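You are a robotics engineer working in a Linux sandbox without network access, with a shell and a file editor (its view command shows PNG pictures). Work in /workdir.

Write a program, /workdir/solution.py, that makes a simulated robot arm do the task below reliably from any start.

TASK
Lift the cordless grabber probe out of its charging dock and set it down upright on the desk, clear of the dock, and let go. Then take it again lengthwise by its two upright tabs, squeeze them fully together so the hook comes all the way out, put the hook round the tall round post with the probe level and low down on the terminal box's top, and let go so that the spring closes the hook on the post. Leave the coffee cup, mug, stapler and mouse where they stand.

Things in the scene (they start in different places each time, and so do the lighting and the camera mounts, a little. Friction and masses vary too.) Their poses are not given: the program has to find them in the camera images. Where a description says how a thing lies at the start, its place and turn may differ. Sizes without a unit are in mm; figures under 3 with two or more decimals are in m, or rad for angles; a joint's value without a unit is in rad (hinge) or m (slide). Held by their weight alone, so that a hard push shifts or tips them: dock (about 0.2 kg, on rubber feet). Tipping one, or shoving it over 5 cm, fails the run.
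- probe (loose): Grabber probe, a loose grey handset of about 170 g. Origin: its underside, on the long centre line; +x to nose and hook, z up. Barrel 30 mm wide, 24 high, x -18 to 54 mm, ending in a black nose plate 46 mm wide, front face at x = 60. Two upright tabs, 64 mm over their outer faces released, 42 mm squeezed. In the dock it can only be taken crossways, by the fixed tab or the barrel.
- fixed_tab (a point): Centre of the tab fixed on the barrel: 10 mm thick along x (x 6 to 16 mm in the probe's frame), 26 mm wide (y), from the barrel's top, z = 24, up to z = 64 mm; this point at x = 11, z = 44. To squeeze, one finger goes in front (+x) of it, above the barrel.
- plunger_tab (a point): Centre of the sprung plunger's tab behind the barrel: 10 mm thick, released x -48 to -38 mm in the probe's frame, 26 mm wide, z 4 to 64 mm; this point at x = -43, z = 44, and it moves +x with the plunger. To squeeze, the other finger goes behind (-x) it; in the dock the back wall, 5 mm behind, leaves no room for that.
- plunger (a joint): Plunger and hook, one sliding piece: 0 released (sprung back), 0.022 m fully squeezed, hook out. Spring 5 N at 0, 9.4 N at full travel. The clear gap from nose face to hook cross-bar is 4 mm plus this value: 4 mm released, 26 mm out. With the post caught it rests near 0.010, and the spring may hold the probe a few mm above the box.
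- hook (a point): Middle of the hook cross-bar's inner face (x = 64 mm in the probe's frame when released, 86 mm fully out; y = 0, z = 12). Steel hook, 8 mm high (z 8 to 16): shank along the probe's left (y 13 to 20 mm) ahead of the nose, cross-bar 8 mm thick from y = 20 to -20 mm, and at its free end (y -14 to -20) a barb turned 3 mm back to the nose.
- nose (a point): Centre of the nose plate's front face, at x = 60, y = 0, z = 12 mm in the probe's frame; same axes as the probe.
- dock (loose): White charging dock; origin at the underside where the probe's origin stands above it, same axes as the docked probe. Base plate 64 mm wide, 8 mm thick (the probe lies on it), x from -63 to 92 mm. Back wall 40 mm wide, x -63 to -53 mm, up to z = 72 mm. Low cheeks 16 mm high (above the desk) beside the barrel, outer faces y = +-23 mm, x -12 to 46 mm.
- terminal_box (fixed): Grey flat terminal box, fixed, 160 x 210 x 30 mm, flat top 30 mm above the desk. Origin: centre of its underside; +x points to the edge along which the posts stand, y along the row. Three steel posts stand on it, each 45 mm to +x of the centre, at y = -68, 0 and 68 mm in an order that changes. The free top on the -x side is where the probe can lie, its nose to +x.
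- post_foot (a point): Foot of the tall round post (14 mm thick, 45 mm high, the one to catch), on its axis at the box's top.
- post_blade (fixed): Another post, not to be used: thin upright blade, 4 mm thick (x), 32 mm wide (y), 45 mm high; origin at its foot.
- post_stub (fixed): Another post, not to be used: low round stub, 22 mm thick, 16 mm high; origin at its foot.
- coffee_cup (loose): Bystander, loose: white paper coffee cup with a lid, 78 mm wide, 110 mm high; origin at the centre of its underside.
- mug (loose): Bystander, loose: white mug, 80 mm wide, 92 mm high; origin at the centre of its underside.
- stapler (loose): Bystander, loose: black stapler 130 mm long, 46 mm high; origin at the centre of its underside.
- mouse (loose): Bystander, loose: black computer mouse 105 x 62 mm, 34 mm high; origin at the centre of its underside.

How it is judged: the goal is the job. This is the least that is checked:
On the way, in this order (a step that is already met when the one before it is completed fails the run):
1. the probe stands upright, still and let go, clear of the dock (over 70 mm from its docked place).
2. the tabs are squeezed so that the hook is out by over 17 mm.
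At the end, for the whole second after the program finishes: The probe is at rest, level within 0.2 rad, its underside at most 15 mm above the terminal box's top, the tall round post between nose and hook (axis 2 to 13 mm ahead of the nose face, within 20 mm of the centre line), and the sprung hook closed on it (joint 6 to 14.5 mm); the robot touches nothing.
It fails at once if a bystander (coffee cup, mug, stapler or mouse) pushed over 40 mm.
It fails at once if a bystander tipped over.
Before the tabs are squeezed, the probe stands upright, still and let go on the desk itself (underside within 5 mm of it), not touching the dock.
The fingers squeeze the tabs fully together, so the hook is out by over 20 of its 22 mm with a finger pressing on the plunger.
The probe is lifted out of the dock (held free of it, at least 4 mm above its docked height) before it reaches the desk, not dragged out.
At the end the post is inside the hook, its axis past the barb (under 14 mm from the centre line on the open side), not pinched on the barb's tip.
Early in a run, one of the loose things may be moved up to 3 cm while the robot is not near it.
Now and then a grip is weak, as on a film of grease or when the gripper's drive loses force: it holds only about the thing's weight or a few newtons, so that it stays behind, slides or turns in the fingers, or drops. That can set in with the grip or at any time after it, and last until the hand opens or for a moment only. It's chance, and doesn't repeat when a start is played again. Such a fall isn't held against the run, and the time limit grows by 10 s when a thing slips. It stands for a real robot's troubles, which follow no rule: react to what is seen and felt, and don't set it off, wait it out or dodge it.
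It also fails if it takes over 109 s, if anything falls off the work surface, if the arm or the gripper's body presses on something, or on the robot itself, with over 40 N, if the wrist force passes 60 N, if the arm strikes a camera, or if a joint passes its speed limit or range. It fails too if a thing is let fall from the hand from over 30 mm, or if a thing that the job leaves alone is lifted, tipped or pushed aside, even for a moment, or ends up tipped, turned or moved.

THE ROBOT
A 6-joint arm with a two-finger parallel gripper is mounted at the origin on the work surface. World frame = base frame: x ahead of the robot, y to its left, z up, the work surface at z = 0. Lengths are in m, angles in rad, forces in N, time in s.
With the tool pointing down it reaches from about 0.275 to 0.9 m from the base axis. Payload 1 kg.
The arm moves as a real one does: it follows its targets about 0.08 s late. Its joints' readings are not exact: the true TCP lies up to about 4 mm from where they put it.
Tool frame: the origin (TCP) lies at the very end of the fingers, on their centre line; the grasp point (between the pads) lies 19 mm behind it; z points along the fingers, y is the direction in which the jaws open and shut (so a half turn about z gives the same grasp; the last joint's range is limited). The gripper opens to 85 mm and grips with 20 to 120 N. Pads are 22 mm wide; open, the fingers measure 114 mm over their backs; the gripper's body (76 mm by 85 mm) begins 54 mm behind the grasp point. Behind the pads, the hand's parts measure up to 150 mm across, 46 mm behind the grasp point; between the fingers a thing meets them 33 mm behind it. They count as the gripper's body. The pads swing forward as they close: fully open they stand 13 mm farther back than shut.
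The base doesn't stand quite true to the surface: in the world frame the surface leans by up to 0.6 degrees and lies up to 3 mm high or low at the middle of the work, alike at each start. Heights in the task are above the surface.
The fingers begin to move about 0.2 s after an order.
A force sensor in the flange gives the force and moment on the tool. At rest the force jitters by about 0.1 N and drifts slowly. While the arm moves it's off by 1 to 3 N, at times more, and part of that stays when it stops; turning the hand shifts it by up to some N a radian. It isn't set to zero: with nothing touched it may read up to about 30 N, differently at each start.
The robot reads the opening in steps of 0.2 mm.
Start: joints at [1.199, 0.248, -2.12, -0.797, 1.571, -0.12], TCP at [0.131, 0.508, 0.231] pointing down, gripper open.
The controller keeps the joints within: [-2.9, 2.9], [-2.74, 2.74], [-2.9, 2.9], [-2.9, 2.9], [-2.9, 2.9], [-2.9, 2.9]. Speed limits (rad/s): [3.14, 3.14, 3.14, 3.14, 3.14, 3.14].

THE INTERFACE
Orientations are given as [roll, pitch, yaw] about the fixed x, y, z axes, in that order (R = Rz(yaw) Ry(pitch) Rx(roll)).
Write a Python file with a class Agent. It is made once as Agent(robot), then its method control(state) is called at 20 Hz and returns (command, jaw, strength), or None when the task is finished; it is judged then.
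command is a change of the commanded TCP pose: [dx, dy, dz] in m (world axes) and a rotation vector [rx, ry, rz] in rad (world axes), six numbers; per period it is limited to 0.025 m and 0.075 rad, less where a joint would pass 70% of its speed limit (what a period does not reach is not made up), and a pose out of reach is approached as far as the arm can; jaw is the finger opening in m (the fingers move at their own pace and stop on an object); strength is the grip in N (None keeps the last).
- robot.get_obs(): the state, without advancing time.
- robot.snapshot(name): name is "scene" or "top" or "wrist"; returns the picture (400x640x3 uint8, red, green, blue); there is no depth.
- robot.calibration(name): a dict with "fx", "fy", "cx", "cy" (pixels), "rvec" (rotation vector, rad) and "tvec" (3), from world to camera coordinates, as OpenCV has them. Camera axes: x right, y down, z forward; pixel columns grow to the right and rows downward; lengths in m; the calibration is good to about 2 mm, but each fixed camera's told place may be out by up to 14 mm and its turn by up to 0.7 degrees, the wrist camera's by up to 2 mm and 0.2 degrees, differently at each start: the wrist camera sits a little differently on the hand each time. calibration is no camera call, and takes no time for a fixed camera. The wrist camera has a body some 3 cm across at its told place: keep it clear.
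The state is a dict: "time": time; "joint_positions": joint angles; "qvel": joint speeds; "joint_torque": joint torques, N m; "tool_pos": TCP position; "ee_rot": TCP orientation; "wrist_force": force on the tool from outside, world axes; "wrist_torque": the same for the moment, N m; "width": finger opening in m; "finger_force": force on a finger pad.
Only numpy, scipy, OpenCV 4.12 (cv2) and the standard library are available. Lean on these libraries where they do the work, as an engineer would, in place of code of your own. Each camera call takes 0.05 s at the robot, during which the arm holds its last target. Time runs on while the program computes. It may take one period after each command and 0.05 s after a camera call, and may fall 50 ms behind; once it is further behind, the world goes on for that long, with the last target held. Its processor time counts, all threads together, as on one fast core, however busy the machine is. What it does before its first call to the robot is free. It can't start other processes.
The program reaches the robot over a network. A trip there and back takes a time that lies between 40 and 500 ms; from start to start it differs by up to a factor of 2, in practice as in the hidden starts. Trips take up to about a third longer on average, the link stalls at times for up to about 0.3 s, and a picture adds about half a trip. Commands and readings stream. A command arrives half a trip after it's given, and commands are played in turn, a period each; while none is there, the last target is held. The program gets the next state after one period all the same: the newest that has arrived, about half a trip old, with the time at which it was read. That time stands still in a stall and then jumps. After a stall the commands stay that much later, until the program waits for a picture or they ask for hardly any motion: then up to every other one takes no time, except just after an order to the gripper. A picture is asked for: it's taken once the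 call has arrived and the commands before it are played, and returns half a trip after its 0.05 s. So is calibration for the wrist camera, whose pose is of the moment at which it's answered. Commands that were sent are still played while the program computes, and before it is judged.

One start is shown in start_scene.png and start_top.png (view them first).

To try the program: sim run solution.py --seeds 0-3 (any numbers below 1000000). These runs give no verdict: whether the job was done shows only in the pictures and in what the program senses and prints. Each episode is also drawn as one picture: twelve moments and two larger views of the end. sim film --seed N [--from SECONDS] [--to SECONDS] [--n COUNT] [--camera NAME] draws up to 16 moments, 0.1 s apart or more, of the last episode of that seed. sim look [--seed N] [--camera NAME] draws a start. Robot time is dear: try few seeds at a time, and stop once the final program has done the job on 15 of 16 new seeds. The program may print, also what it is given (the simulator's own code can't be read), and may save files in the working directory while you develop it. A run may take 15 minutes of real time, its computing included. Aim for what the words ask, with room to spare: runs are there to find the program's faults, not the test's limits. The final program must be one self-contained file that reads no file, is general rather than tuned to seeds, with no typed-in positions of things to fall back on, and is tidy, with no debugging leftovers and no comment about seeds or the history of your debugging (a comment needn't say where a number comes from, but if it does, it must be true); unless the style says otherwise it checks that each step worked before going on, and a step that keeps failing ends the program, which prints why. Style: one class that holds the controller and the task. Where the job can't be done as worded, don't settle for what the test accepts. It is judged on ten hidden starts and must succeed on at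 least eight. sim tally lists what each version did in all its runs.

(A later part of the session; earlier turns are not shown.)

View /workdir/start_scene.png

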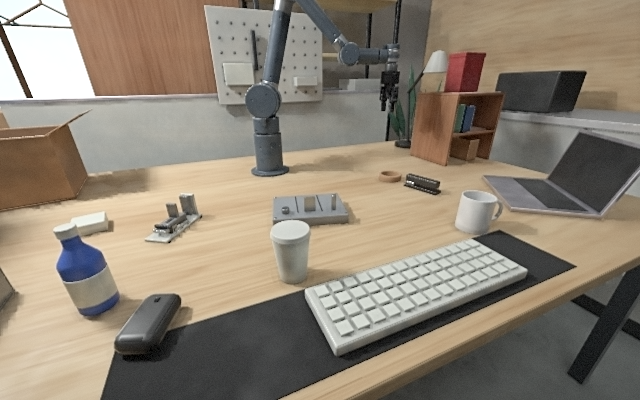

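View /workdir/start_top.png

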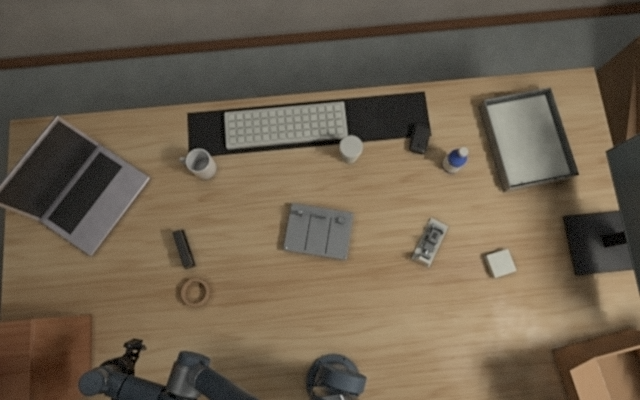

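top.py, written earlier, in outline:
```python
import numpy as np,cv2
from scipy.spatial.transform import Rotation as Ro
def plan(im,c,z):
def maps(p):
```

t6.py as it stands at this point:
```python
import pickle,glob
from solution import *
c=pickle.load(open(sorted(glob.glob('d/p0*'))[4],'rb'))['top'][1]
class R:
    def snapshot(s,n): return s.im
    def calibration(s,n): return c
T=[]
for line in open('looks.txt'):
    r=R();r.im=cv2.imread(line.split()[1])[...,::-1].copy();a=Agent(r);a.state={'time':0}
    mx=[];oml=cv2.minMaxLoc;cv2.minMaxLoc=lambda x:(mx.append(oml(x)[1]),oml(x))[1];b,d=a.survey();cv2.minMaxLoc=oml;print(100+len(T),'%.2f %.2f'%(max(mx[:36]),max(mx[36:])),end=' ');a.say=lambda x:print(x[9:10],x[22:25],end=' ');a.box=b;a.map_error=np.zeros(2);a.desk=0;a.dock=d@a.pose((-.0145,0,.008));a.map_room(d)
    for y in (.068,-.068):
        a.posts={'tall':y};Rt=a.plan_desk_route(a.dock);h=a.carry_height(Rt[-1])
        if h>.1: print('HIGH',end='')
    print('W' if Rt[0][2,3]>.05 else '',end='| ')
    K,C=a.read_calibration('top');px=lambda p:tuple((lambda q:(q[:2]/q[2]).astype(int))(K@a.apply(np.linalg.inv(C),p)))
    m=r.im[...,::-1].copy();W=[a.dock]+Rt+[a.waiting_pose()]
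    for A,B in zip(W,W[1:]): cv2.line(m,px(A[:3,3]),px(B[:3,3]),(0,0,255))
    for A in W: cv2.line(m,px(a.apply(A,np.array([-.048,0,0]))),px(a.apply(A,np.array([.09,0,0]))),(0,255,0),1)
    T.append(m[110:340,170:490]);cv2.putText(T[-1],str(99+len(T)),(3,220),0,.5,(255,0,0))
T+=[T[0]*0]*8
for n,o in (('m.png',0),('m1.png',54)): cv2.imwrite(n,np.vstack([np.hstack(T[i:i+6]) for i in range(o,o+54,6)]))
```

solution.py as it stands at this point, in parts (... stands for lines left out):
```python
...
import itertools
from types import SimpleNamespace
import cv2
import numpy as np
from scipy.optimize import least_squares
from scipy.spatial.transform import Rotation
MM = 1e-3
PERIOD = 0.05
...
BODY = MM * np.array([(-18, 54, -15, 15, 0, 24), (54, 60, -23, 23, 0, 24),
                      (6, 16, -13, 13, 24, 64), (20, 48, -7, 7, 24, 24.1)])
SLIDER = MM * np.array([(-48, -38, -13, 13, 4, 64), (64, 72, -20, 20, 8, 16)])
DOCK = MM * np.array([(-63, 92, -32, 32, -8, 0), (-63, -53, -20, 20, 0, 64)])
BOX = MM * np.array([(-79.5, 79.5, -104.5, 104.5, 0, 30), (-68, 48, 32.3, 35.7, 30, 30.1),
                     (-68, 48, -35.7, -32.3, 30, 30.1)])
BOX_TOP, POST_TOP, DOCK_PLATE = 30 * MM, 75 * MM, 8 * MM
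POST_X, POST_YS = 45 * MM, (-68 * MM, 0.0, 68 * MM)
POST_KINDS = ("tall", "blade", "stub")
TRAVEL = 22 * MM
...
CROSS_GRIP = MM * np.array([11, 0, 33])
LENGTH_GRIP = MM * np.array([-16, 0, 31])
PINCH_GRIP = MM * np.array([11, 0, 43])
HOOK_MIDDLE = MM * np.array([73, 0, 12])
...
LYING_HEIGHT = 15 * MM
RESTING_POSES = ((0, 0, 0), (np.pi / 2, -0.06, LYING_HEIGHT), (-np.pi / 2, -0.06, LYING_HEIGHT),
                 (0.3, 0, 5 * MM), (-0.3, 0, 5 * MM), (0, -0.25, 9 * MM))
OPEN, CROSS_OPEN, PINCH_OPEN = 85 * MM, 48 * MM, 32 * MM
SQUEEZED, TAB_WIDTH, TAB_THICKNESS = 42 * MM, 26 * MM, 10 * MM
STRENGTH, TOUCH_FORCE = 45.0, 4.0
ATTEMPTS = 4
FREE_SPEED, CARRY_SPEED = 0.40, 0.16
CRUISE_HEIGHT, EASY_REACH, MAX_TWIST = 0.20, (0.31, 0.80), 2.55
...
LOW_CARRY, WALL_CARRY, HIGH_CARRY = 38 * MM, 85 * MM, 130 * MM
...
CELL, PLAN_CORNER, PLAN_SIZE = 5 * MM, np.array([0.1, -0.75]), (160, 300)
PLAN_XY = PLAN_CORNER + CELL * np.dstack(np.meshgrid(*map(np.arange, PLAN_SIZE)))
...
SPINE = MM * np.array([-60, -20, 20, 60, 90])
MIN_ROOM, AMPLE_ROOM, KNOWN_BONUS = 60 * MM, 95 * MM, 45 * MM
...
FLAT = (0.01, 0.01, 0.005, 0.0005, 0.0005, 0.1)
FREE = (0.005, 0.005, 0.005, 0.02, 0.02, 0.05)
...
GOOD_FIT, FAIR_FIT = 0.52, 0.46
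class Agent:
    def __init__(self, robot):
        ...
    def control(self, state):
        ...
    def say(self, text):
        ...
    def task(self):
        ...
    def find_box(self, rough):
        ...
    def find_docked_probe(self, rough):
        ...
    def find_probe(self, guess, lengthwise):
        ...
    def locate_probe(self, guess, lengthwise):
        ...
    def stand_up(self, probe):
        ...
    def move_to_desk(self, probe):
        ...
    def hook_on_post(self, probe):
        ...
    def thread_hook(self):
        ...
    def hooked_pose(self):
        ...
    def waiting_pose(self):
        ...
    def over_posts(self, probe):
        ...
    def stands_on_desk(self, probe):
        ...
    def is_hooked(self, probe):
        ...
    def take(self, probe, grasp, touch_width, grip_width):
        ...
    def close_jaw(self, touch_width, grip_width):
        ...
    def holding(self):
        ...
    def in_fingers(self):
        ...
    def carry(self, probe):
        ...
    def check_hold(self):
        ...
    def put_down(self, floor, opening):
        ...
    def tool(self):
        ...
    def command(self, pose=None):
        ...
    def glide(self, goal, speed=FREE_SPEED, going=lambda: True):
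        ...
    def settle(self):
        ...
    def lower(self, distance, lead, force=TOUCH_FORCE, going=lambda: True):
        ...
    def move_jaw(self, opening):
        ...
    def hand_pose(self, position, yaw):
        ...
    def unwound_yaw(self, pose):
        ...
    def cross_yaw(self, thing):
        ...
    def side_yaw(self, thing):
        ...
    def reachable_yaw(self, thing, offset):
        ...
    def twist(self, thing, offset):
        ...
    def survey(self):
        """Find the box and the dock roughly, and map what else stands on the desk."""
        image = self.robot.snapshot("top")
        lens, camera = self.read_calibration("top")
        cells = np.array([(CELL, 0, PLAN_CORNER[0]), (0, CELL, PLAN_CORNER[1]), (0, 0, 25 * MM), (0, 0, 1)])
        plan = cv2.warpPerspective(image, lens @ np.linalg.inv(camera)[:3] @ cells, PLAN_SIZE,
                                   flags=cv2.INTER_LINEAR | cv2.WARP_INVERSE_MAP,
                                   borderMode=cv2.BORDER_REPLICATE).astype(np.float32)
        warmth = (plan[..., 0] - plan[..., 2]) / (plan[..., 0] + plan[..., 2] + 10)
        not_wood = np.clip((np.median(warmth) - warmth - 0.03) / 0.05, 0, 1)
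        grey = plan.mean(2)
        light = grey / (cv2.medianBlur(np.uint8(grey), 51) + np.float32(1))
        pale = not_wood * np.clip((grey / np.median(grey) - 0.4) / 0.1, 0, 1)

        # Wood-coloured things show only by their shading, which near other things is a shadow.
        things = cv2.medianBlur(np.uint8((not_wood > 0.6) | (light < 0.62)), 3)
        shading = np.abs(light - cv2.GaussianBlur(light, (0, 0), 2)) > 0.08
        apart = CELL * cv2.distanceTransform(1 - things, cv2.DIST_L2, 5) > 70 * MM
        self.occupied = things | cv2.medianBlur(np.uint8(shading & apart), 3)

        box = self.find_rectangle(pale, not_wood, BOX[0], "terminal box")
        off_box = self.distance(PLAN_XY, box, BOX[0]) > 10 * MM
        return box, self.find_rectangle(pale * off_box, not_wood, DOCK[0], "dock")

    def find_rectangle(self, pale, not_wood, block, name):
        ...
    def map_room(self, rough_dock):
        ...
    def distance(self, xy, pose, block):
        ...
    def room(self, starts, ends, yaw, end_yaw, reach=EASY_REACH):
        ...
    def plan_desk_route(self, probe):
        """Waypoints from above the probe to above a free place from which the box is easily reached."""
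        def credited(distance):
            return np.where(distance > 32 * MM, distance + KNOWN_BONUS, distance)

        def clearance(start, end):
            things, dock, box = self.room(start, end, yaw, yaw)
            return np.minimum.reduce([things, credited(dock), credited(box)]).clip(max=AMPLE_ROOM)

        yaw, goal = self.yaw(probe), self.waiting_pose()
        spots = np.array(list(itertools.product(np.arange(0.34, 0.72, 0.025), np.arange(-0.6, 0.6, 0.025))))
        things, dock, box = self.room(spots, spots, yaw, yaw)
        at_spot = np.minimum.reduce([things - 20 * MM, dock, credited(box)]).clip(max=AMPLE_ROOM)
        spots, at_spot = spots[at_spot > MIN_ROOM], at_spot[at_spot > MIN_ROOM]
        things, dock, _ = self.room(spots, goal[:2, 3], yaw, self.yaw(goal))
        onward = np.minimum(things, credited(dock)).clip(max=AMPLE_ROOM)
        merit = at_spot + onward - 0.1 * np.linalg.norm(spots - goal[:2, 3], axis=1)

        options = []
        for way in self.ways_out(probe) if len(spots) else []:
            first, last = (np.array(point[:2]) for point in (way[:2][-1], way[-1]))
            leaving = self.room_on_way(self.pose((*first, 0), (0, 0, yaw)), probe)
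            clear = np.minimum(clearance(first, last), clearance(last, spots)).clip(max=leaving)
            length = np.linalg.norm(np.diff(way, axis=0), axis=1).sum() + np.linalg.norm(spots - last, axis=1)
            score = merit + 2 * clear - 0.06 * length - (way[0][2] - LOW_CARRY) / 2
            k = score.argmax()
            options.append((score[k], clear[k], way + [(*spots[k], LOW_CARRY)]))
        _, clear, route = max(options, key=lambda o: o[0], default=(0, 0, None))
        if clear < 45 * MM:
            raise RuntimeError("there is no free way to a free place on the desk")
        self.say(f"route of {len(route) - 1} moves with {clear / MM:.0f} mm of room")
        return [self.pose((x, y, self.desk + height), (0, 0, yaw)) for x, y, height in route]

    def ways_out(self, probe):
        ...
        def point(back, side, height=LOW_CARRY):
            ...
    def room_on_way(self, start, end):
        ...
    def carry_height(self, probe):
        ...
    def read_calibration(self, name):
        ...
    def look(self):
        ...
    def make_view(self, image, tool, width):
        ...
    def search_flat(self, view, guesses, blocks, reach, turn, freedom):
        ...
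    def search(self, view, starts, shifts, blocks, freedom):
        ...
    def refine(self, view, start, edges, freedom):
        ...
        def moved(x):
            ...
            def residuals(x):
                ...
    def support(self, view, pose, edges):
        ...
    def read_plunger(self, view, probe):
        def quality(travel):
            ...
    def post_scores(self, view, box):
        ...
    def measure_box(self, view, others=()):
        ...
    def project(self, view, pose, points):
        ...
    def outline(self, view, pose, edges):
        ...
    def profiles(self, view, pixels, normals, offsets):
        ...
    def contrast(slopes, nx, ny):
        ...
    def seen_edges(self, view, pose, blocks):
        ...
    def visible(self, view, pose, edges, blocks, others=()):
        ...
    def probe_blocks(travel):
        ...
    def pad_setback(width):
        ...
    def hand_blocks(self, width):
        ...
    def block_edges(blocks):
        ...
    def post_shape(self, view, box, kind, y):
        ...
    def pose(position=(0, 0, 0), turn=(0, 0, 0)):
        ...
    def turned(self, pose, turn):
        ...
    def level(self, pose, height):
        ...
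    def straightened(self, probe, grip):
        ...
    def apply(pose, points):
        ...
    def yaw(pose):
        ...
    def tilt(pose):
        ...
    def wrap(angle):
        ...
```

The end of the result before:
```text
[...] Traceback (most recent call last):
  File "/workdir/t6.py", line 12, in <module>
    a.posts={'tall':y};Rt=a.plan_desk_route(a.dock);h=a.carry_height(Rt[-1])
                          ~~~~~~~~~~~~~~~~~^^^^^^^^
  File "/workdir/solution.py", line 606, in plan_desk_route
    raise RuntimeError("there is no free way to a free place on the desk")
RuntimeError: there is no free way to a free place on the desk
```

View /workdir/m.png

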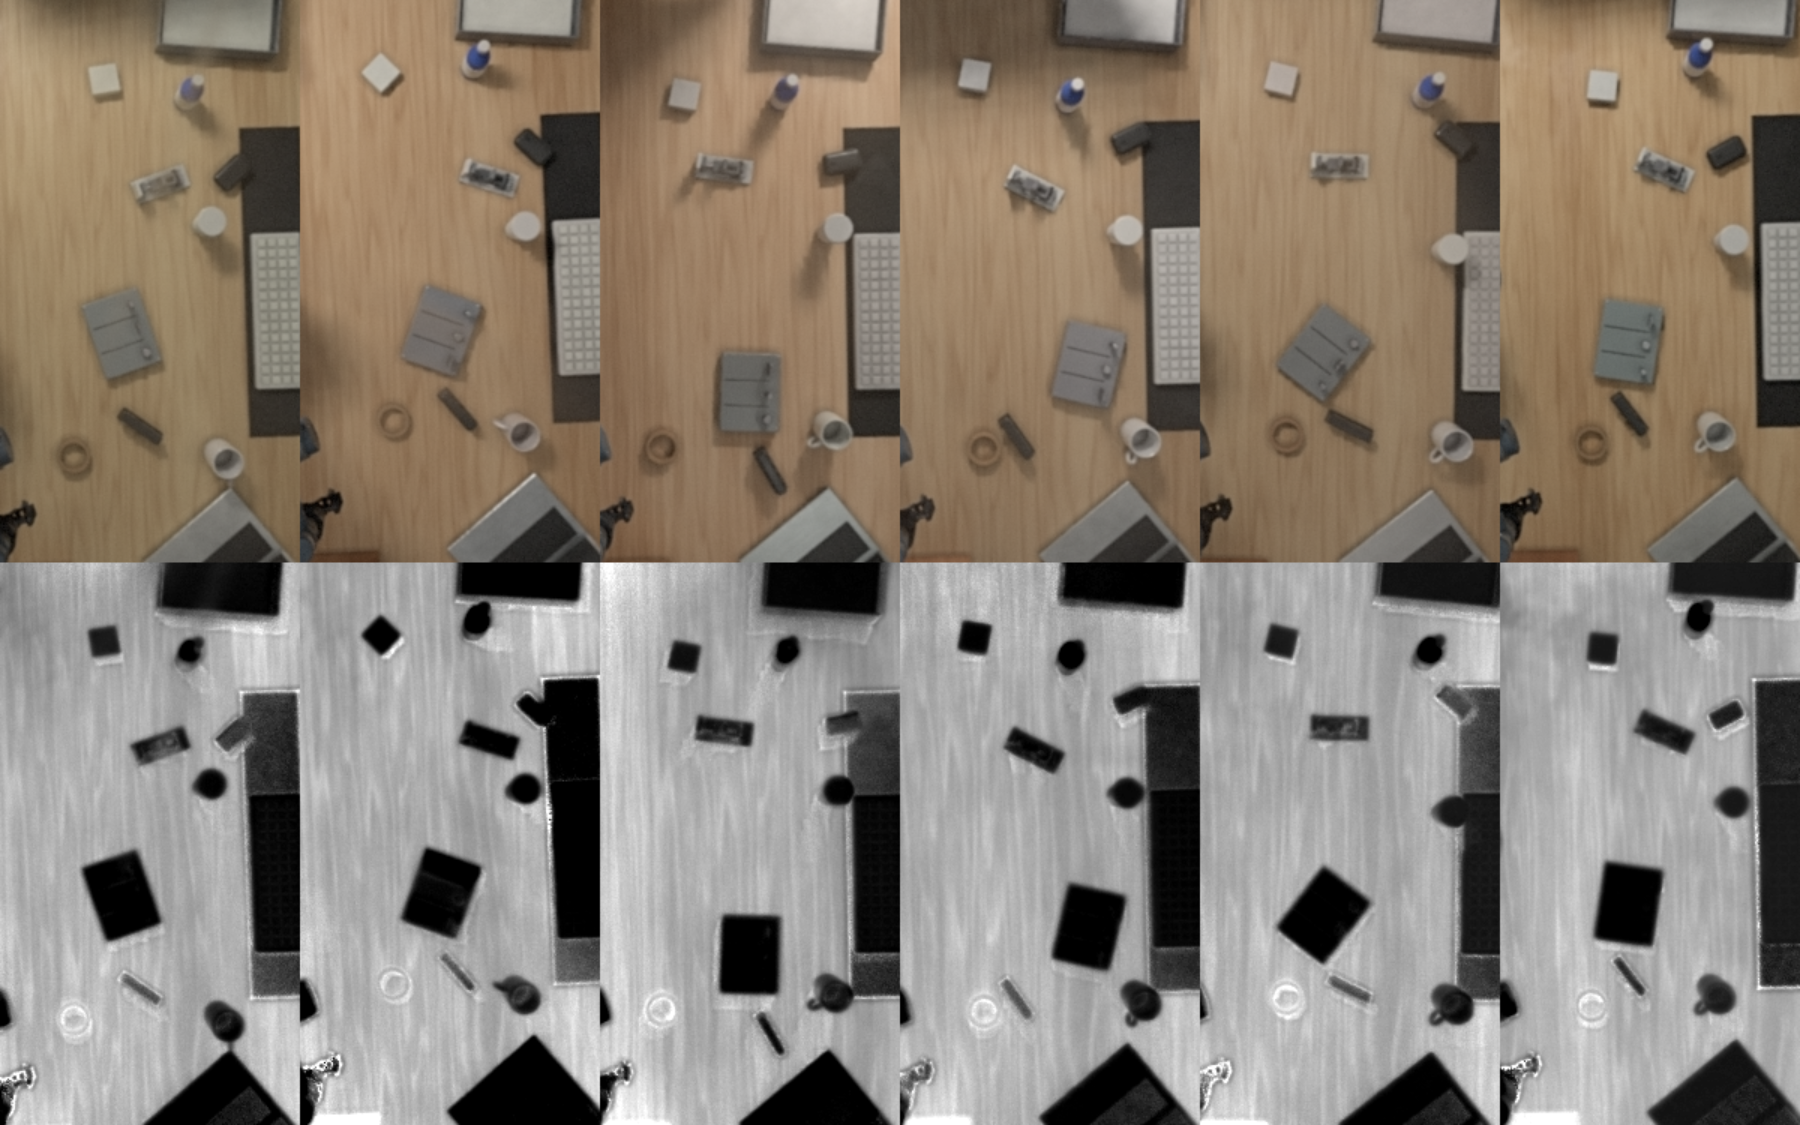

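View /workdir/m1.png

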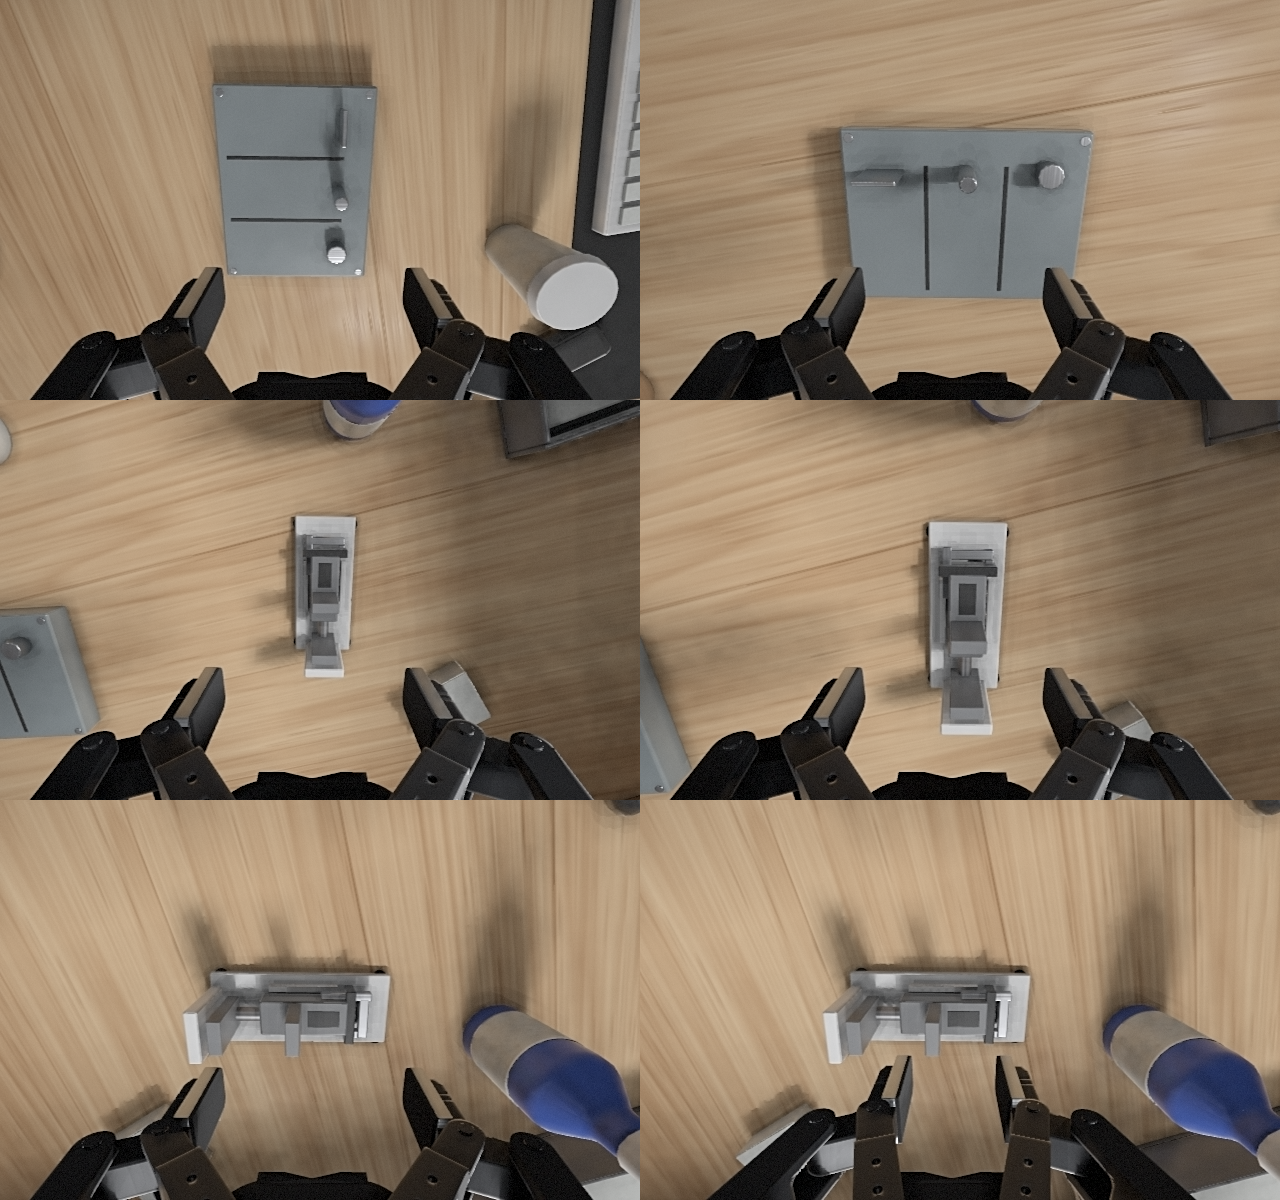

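```bash
cd /workdir; cat > t8.py <<'E'
import pickle,glob,sys
from solution import *
c=pickle.load(open(sorted(glob.glob('d/p0*'))[4],'rb'))['top'][1]
class R:
    def snapshot(s,n): return s.im
    def calibration(s,n): return c
L=open('looks.txt').readlines();T=[]
from top import plan
for k in map(int,sys.argv[1:]):
    r=R();r.im=cv2.imread(L[k-100].split()[1])[...,::-1].copy();a=Agent(r);a.survey()
    p=cv2.resize(plan(r.im,c,.025)[...,::-1].astype(np.uint8),(320,600));T.append(np.vstack([p,cv2.cvtColor(cv2.resize(a.occupied*255,(320,600)),8)]))
cv2.imwrite('m.png',np.hstack(T))
E
python3 t8.py 129 115 119 107 116 173
```

View /workdir/m.png

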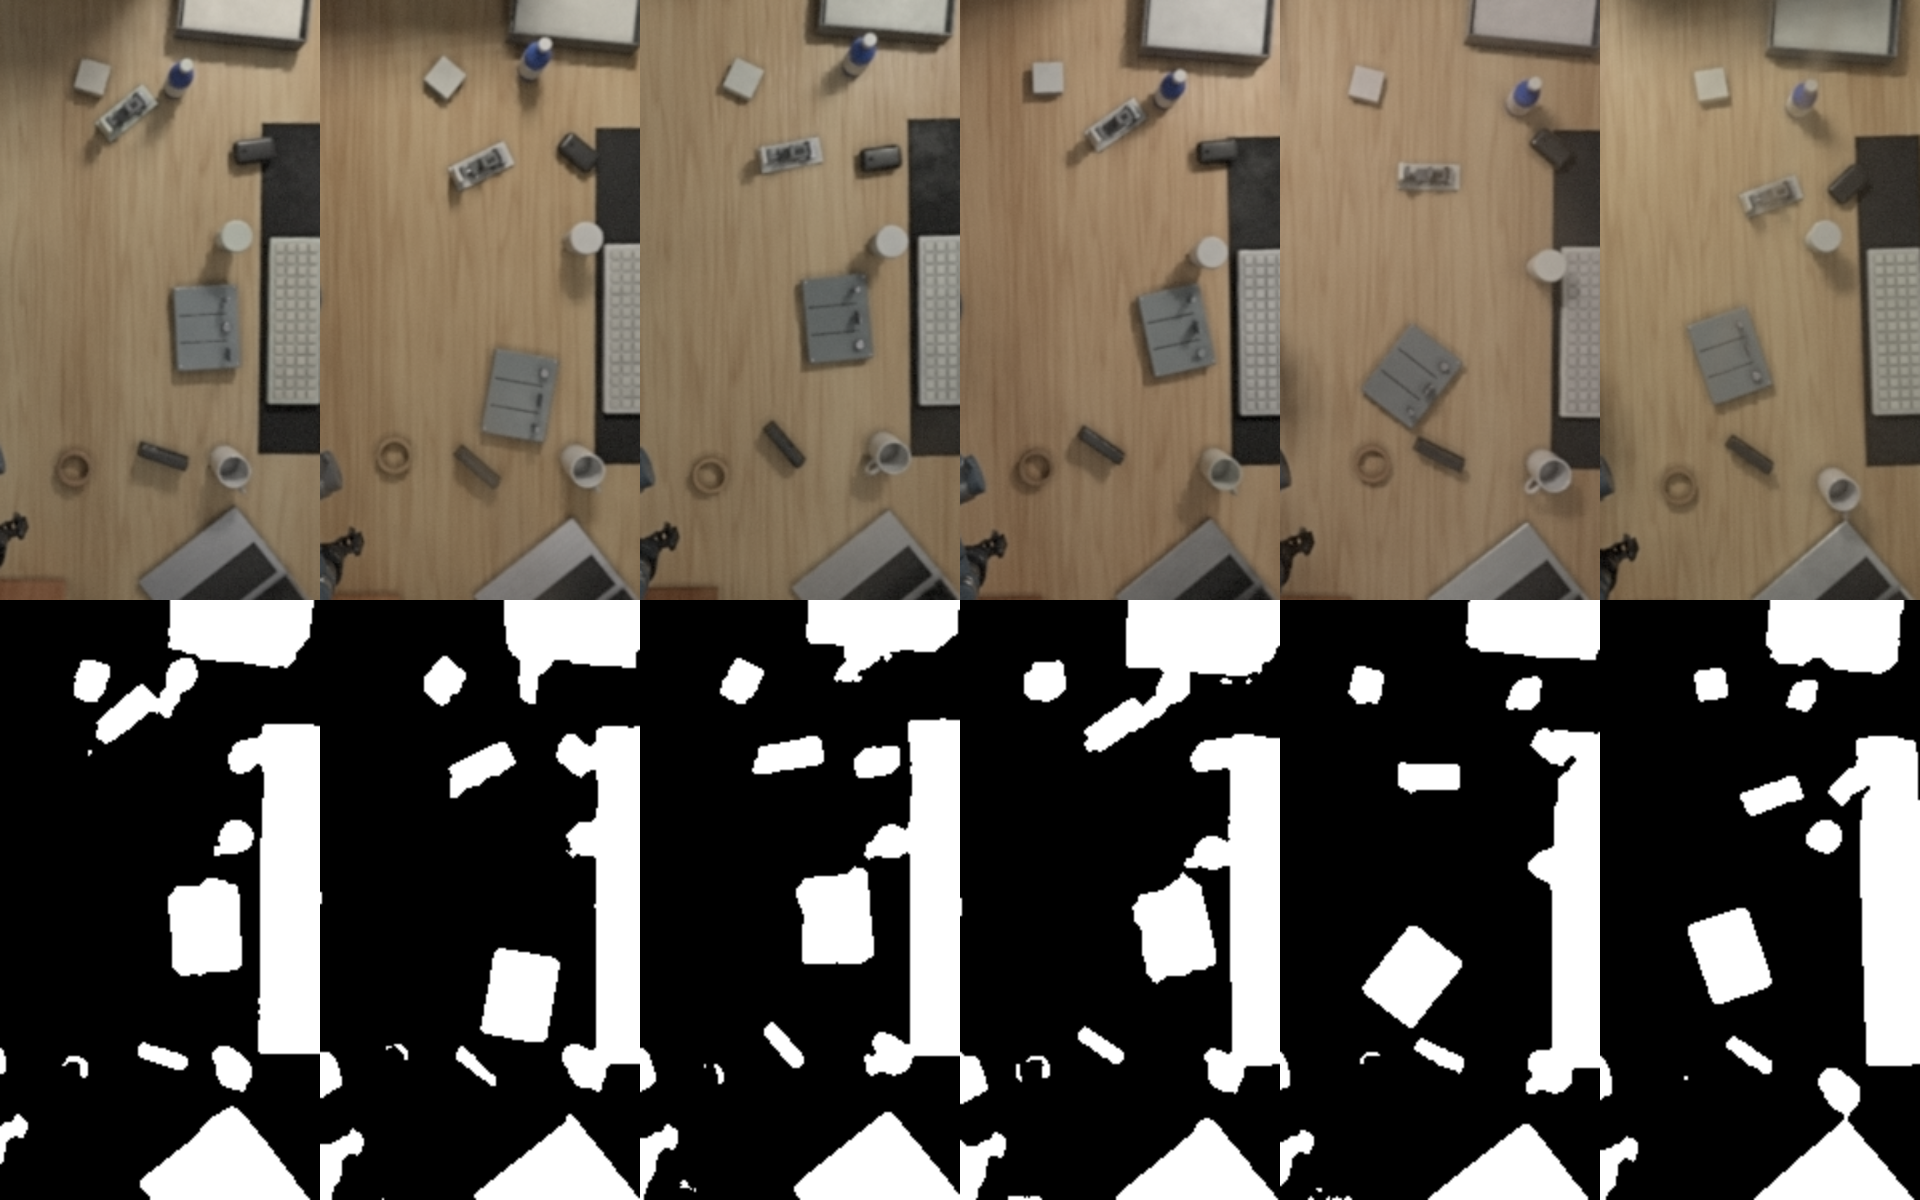

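```bash
cd /workdir; python3 - <<'E'
s=open('solution.py').read()
def rep(a,b):
    global s
    assert s.count(a)==1,(a,s.count(a))
    s=s.replace(a,b)
rep("""        not_wood = np.clip((np.median(warmth) - warmth - 0.03) / 0.05, 0, 1)
""","""        coolness = np.median(warmth) - warmth
        not_wood = np.clip((coolness - 0.03) / 0.05, 0, 1)
""")
rep("""        # Wood-coloured things show only by their shading, which near other things is a shadow.
        things = cv2.medianBlur(np.uint8((not_wood > 0.6) | (light < 0.62)), 3)
""","""        # Glare can tint black things like wood, but never as warm as a shadow on it. Things that
        # are wood-coloured show only by their shading, which near other things is a shadow.
        things = cv2.medianBlur(np.uint8((not_wood > 0.6) | ((light < 0.65) & (coolness > 0.01))), 3)
""")
rep("""        things, dock, _ = self.room(spots, goal[:2, 3], yaw, self.yaw(goal))
""","""        if not len(spots):
            raise RuntimeError("there is no free place on the desk")
        things, dock, _ = self.room(spots, goal[:2, 3], yaw, self.yaw(goal))
""")
rep("for way in self.ways_out(probe) if len(spots) else []:","for way in self.ways_out(probe):")
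rep("""        _, clear, route = max(options, key=lambda o: o[0], default=(0, 0, None))
        if clear < 45 * MM:
            raise RuntimeError("there is no free way to a free place on the desk")
        self.say(f"route of {len(route) - 1} moves with {clear / MM:.0f} mm of room")
""","""        _, clear, route = max(options, key=lambda o: o[0])
        self.say(f"the best low route has {clear / MM:.0f} mm of room")
        if clear < MIN_ROOM:
            spot = spots[merit.argmax()]
            route = [(*probe[:2, 3], HIGH_CARRY), (*spot, HIGH_CARRY), (*spot, LOW_CARRY)]
""")
open('solution.py','w').write(s)
t=open('t6.py').read().replace("x[9:10],x[22:25]","x[23:26]").replace("'W' if Rt[0][2,3]>.05","'OVER' if Rt[0][2,3]>.1 else 'W' if Rt[0][2,3]>.05")
open('t6.py','w').write(t)
E
OMP_NUM_THREADS=1 python3 t6.py
```

```text
100 0.94 0.98 83  83  | 101 0.89 0.94 83  83  | 102 0.96 0.97 92  92  W| 103 0.95 0.94 92  92  W| 104 0.94 0.96 83  83  | 105 0.91 0.94 83  83  | 106 0.95 0.95 92  92  W| 107 0.94 0.89 92  92  W| 108 0.91 0.97 83  83  | 109 0.91 0.95 83  83  | 110 0.94 0.94 83  83  | 111 0.95 0.96 83  83  | 112 0.93 0.97 83  83  | 113 0.98 0.98 83  83  | 114 0.88 0.93 83  83  | 115 0.91 0.96 83  83  | 116 0.93 0.98 83  83  | 117 0.93 0.96 83  83  | 118 0.91 0.94 83  83  | 119 0.91 0.92 83  83  | 120 0.97 0.96 83  83  | 121 0.96 0.99 83  83  | 122 0.96 0.95 83  83  | 123 0.96 0.95 83  83  | 124 0.94 0.90 83  83  | 125 0.95 0.98 83  83  | 126 0.98 0.99 83  83  | 127 0.98 0.96 83  83  | 128 0.94 0.92 83  83  | 129 0.94 0.93 92  92  W| 130 0.98 0.95 92  92  W| 131 0.95 0.95 83  83  | 132 0.94 0.95 83  83  | 133 0.96 0.96 83  83  | 134 0.91 0.96 83  83  | 135 0.95 0.98 83  83  | 136 0.91 0.94 83  83  | 137 0.91 0.91 92  92  W| 138 0.93 0.98 92  92  W| 139 0.95 0.94 83  83  | 140 0.90 0.94 83  83  | 141 0.94 0.95 92  92  W| 142 0.90 0.95 63  63  | 143 0.89 0.96 83  83  | 144 0.97 0.95 83  83  | 145 0.96 0.97 83  83  | 146 0.90 0.95 83  83  | 147 0.92 0.96 83  83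  | 148 0.97 0.96 83  83  | 149 0.94 0.94 83  83  | 150 0.91 0.93 77  77  | 151 0.97 0.95 83  83  | 152 0.97 0.81 83  83  | 153 0.96 0.97 83  83  | 154 0.95 0.92 83  83  | 155 0.91 0.92 74  74  | 156 0.96 0.96 83  83  | 157 0.96 0.97 83  83  | 158 0.93 0.96 83  83  | 159 0.96 0.98 83  83  | 160 0.91 0.95 83  83  | 161 0.98 0.93 83  83  | 162 0.94 0.95 92  83  | 163 0.98 0.95 83  83  | 164 0.97 0.94 83  83  | 165 0.96 0.96 83  83  | 166 0.94 0.88 83  83  | 167 0.96 0.93 83  83  | 168 0.96 0.92 83  83  | 169 0.95 0.97 83  83  | 170 0.95 0.96 83  83  | 171 0.95 0.96 83  83  | 172 0.93 0.92 82  82  | 173 0.97 0.91 83  83  | 174 0.94 0.98 83  83  | 175 0.97 0.93 92  92  W| 176 0.94 0.97 83  83  | 177 0.98 0.89 92  92  W| 178 0.98 0.94 83  83  | 179 0.97 0.97 83  83  | 180 0.89 0.96 83  83  | 181 0.89 0.97 92  92  W| 182 0.94 0.93 83  83  | 183 0.98 0.95 83  83  | 184 0.97 0.97 83  83  | 185 0.89 0.95 92  92  W| 186 0.94 0.97 83  83  | 187 0.88 0.96 92  91  W| 188 0.95 0.97 83  83  | 189 0.89 0.91 83  83  | 190 0.93 0.94 83  83  | 191 0.93 0.95 83  83  | 192 0.90 0.98 83  83  | 193 0.96 0.95 80  80  W| 194 0.93 0.92 83  92  W| 195 0.97 0.96 83  83  | 196 0.94 0.94 83  83  | 197 0.96 0.98 83  83  | 198 0.93 0.93 83  83  | 199 0.90 0.95 83  83  |
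```

View /workdir/m.png

View /workdir/m1.png

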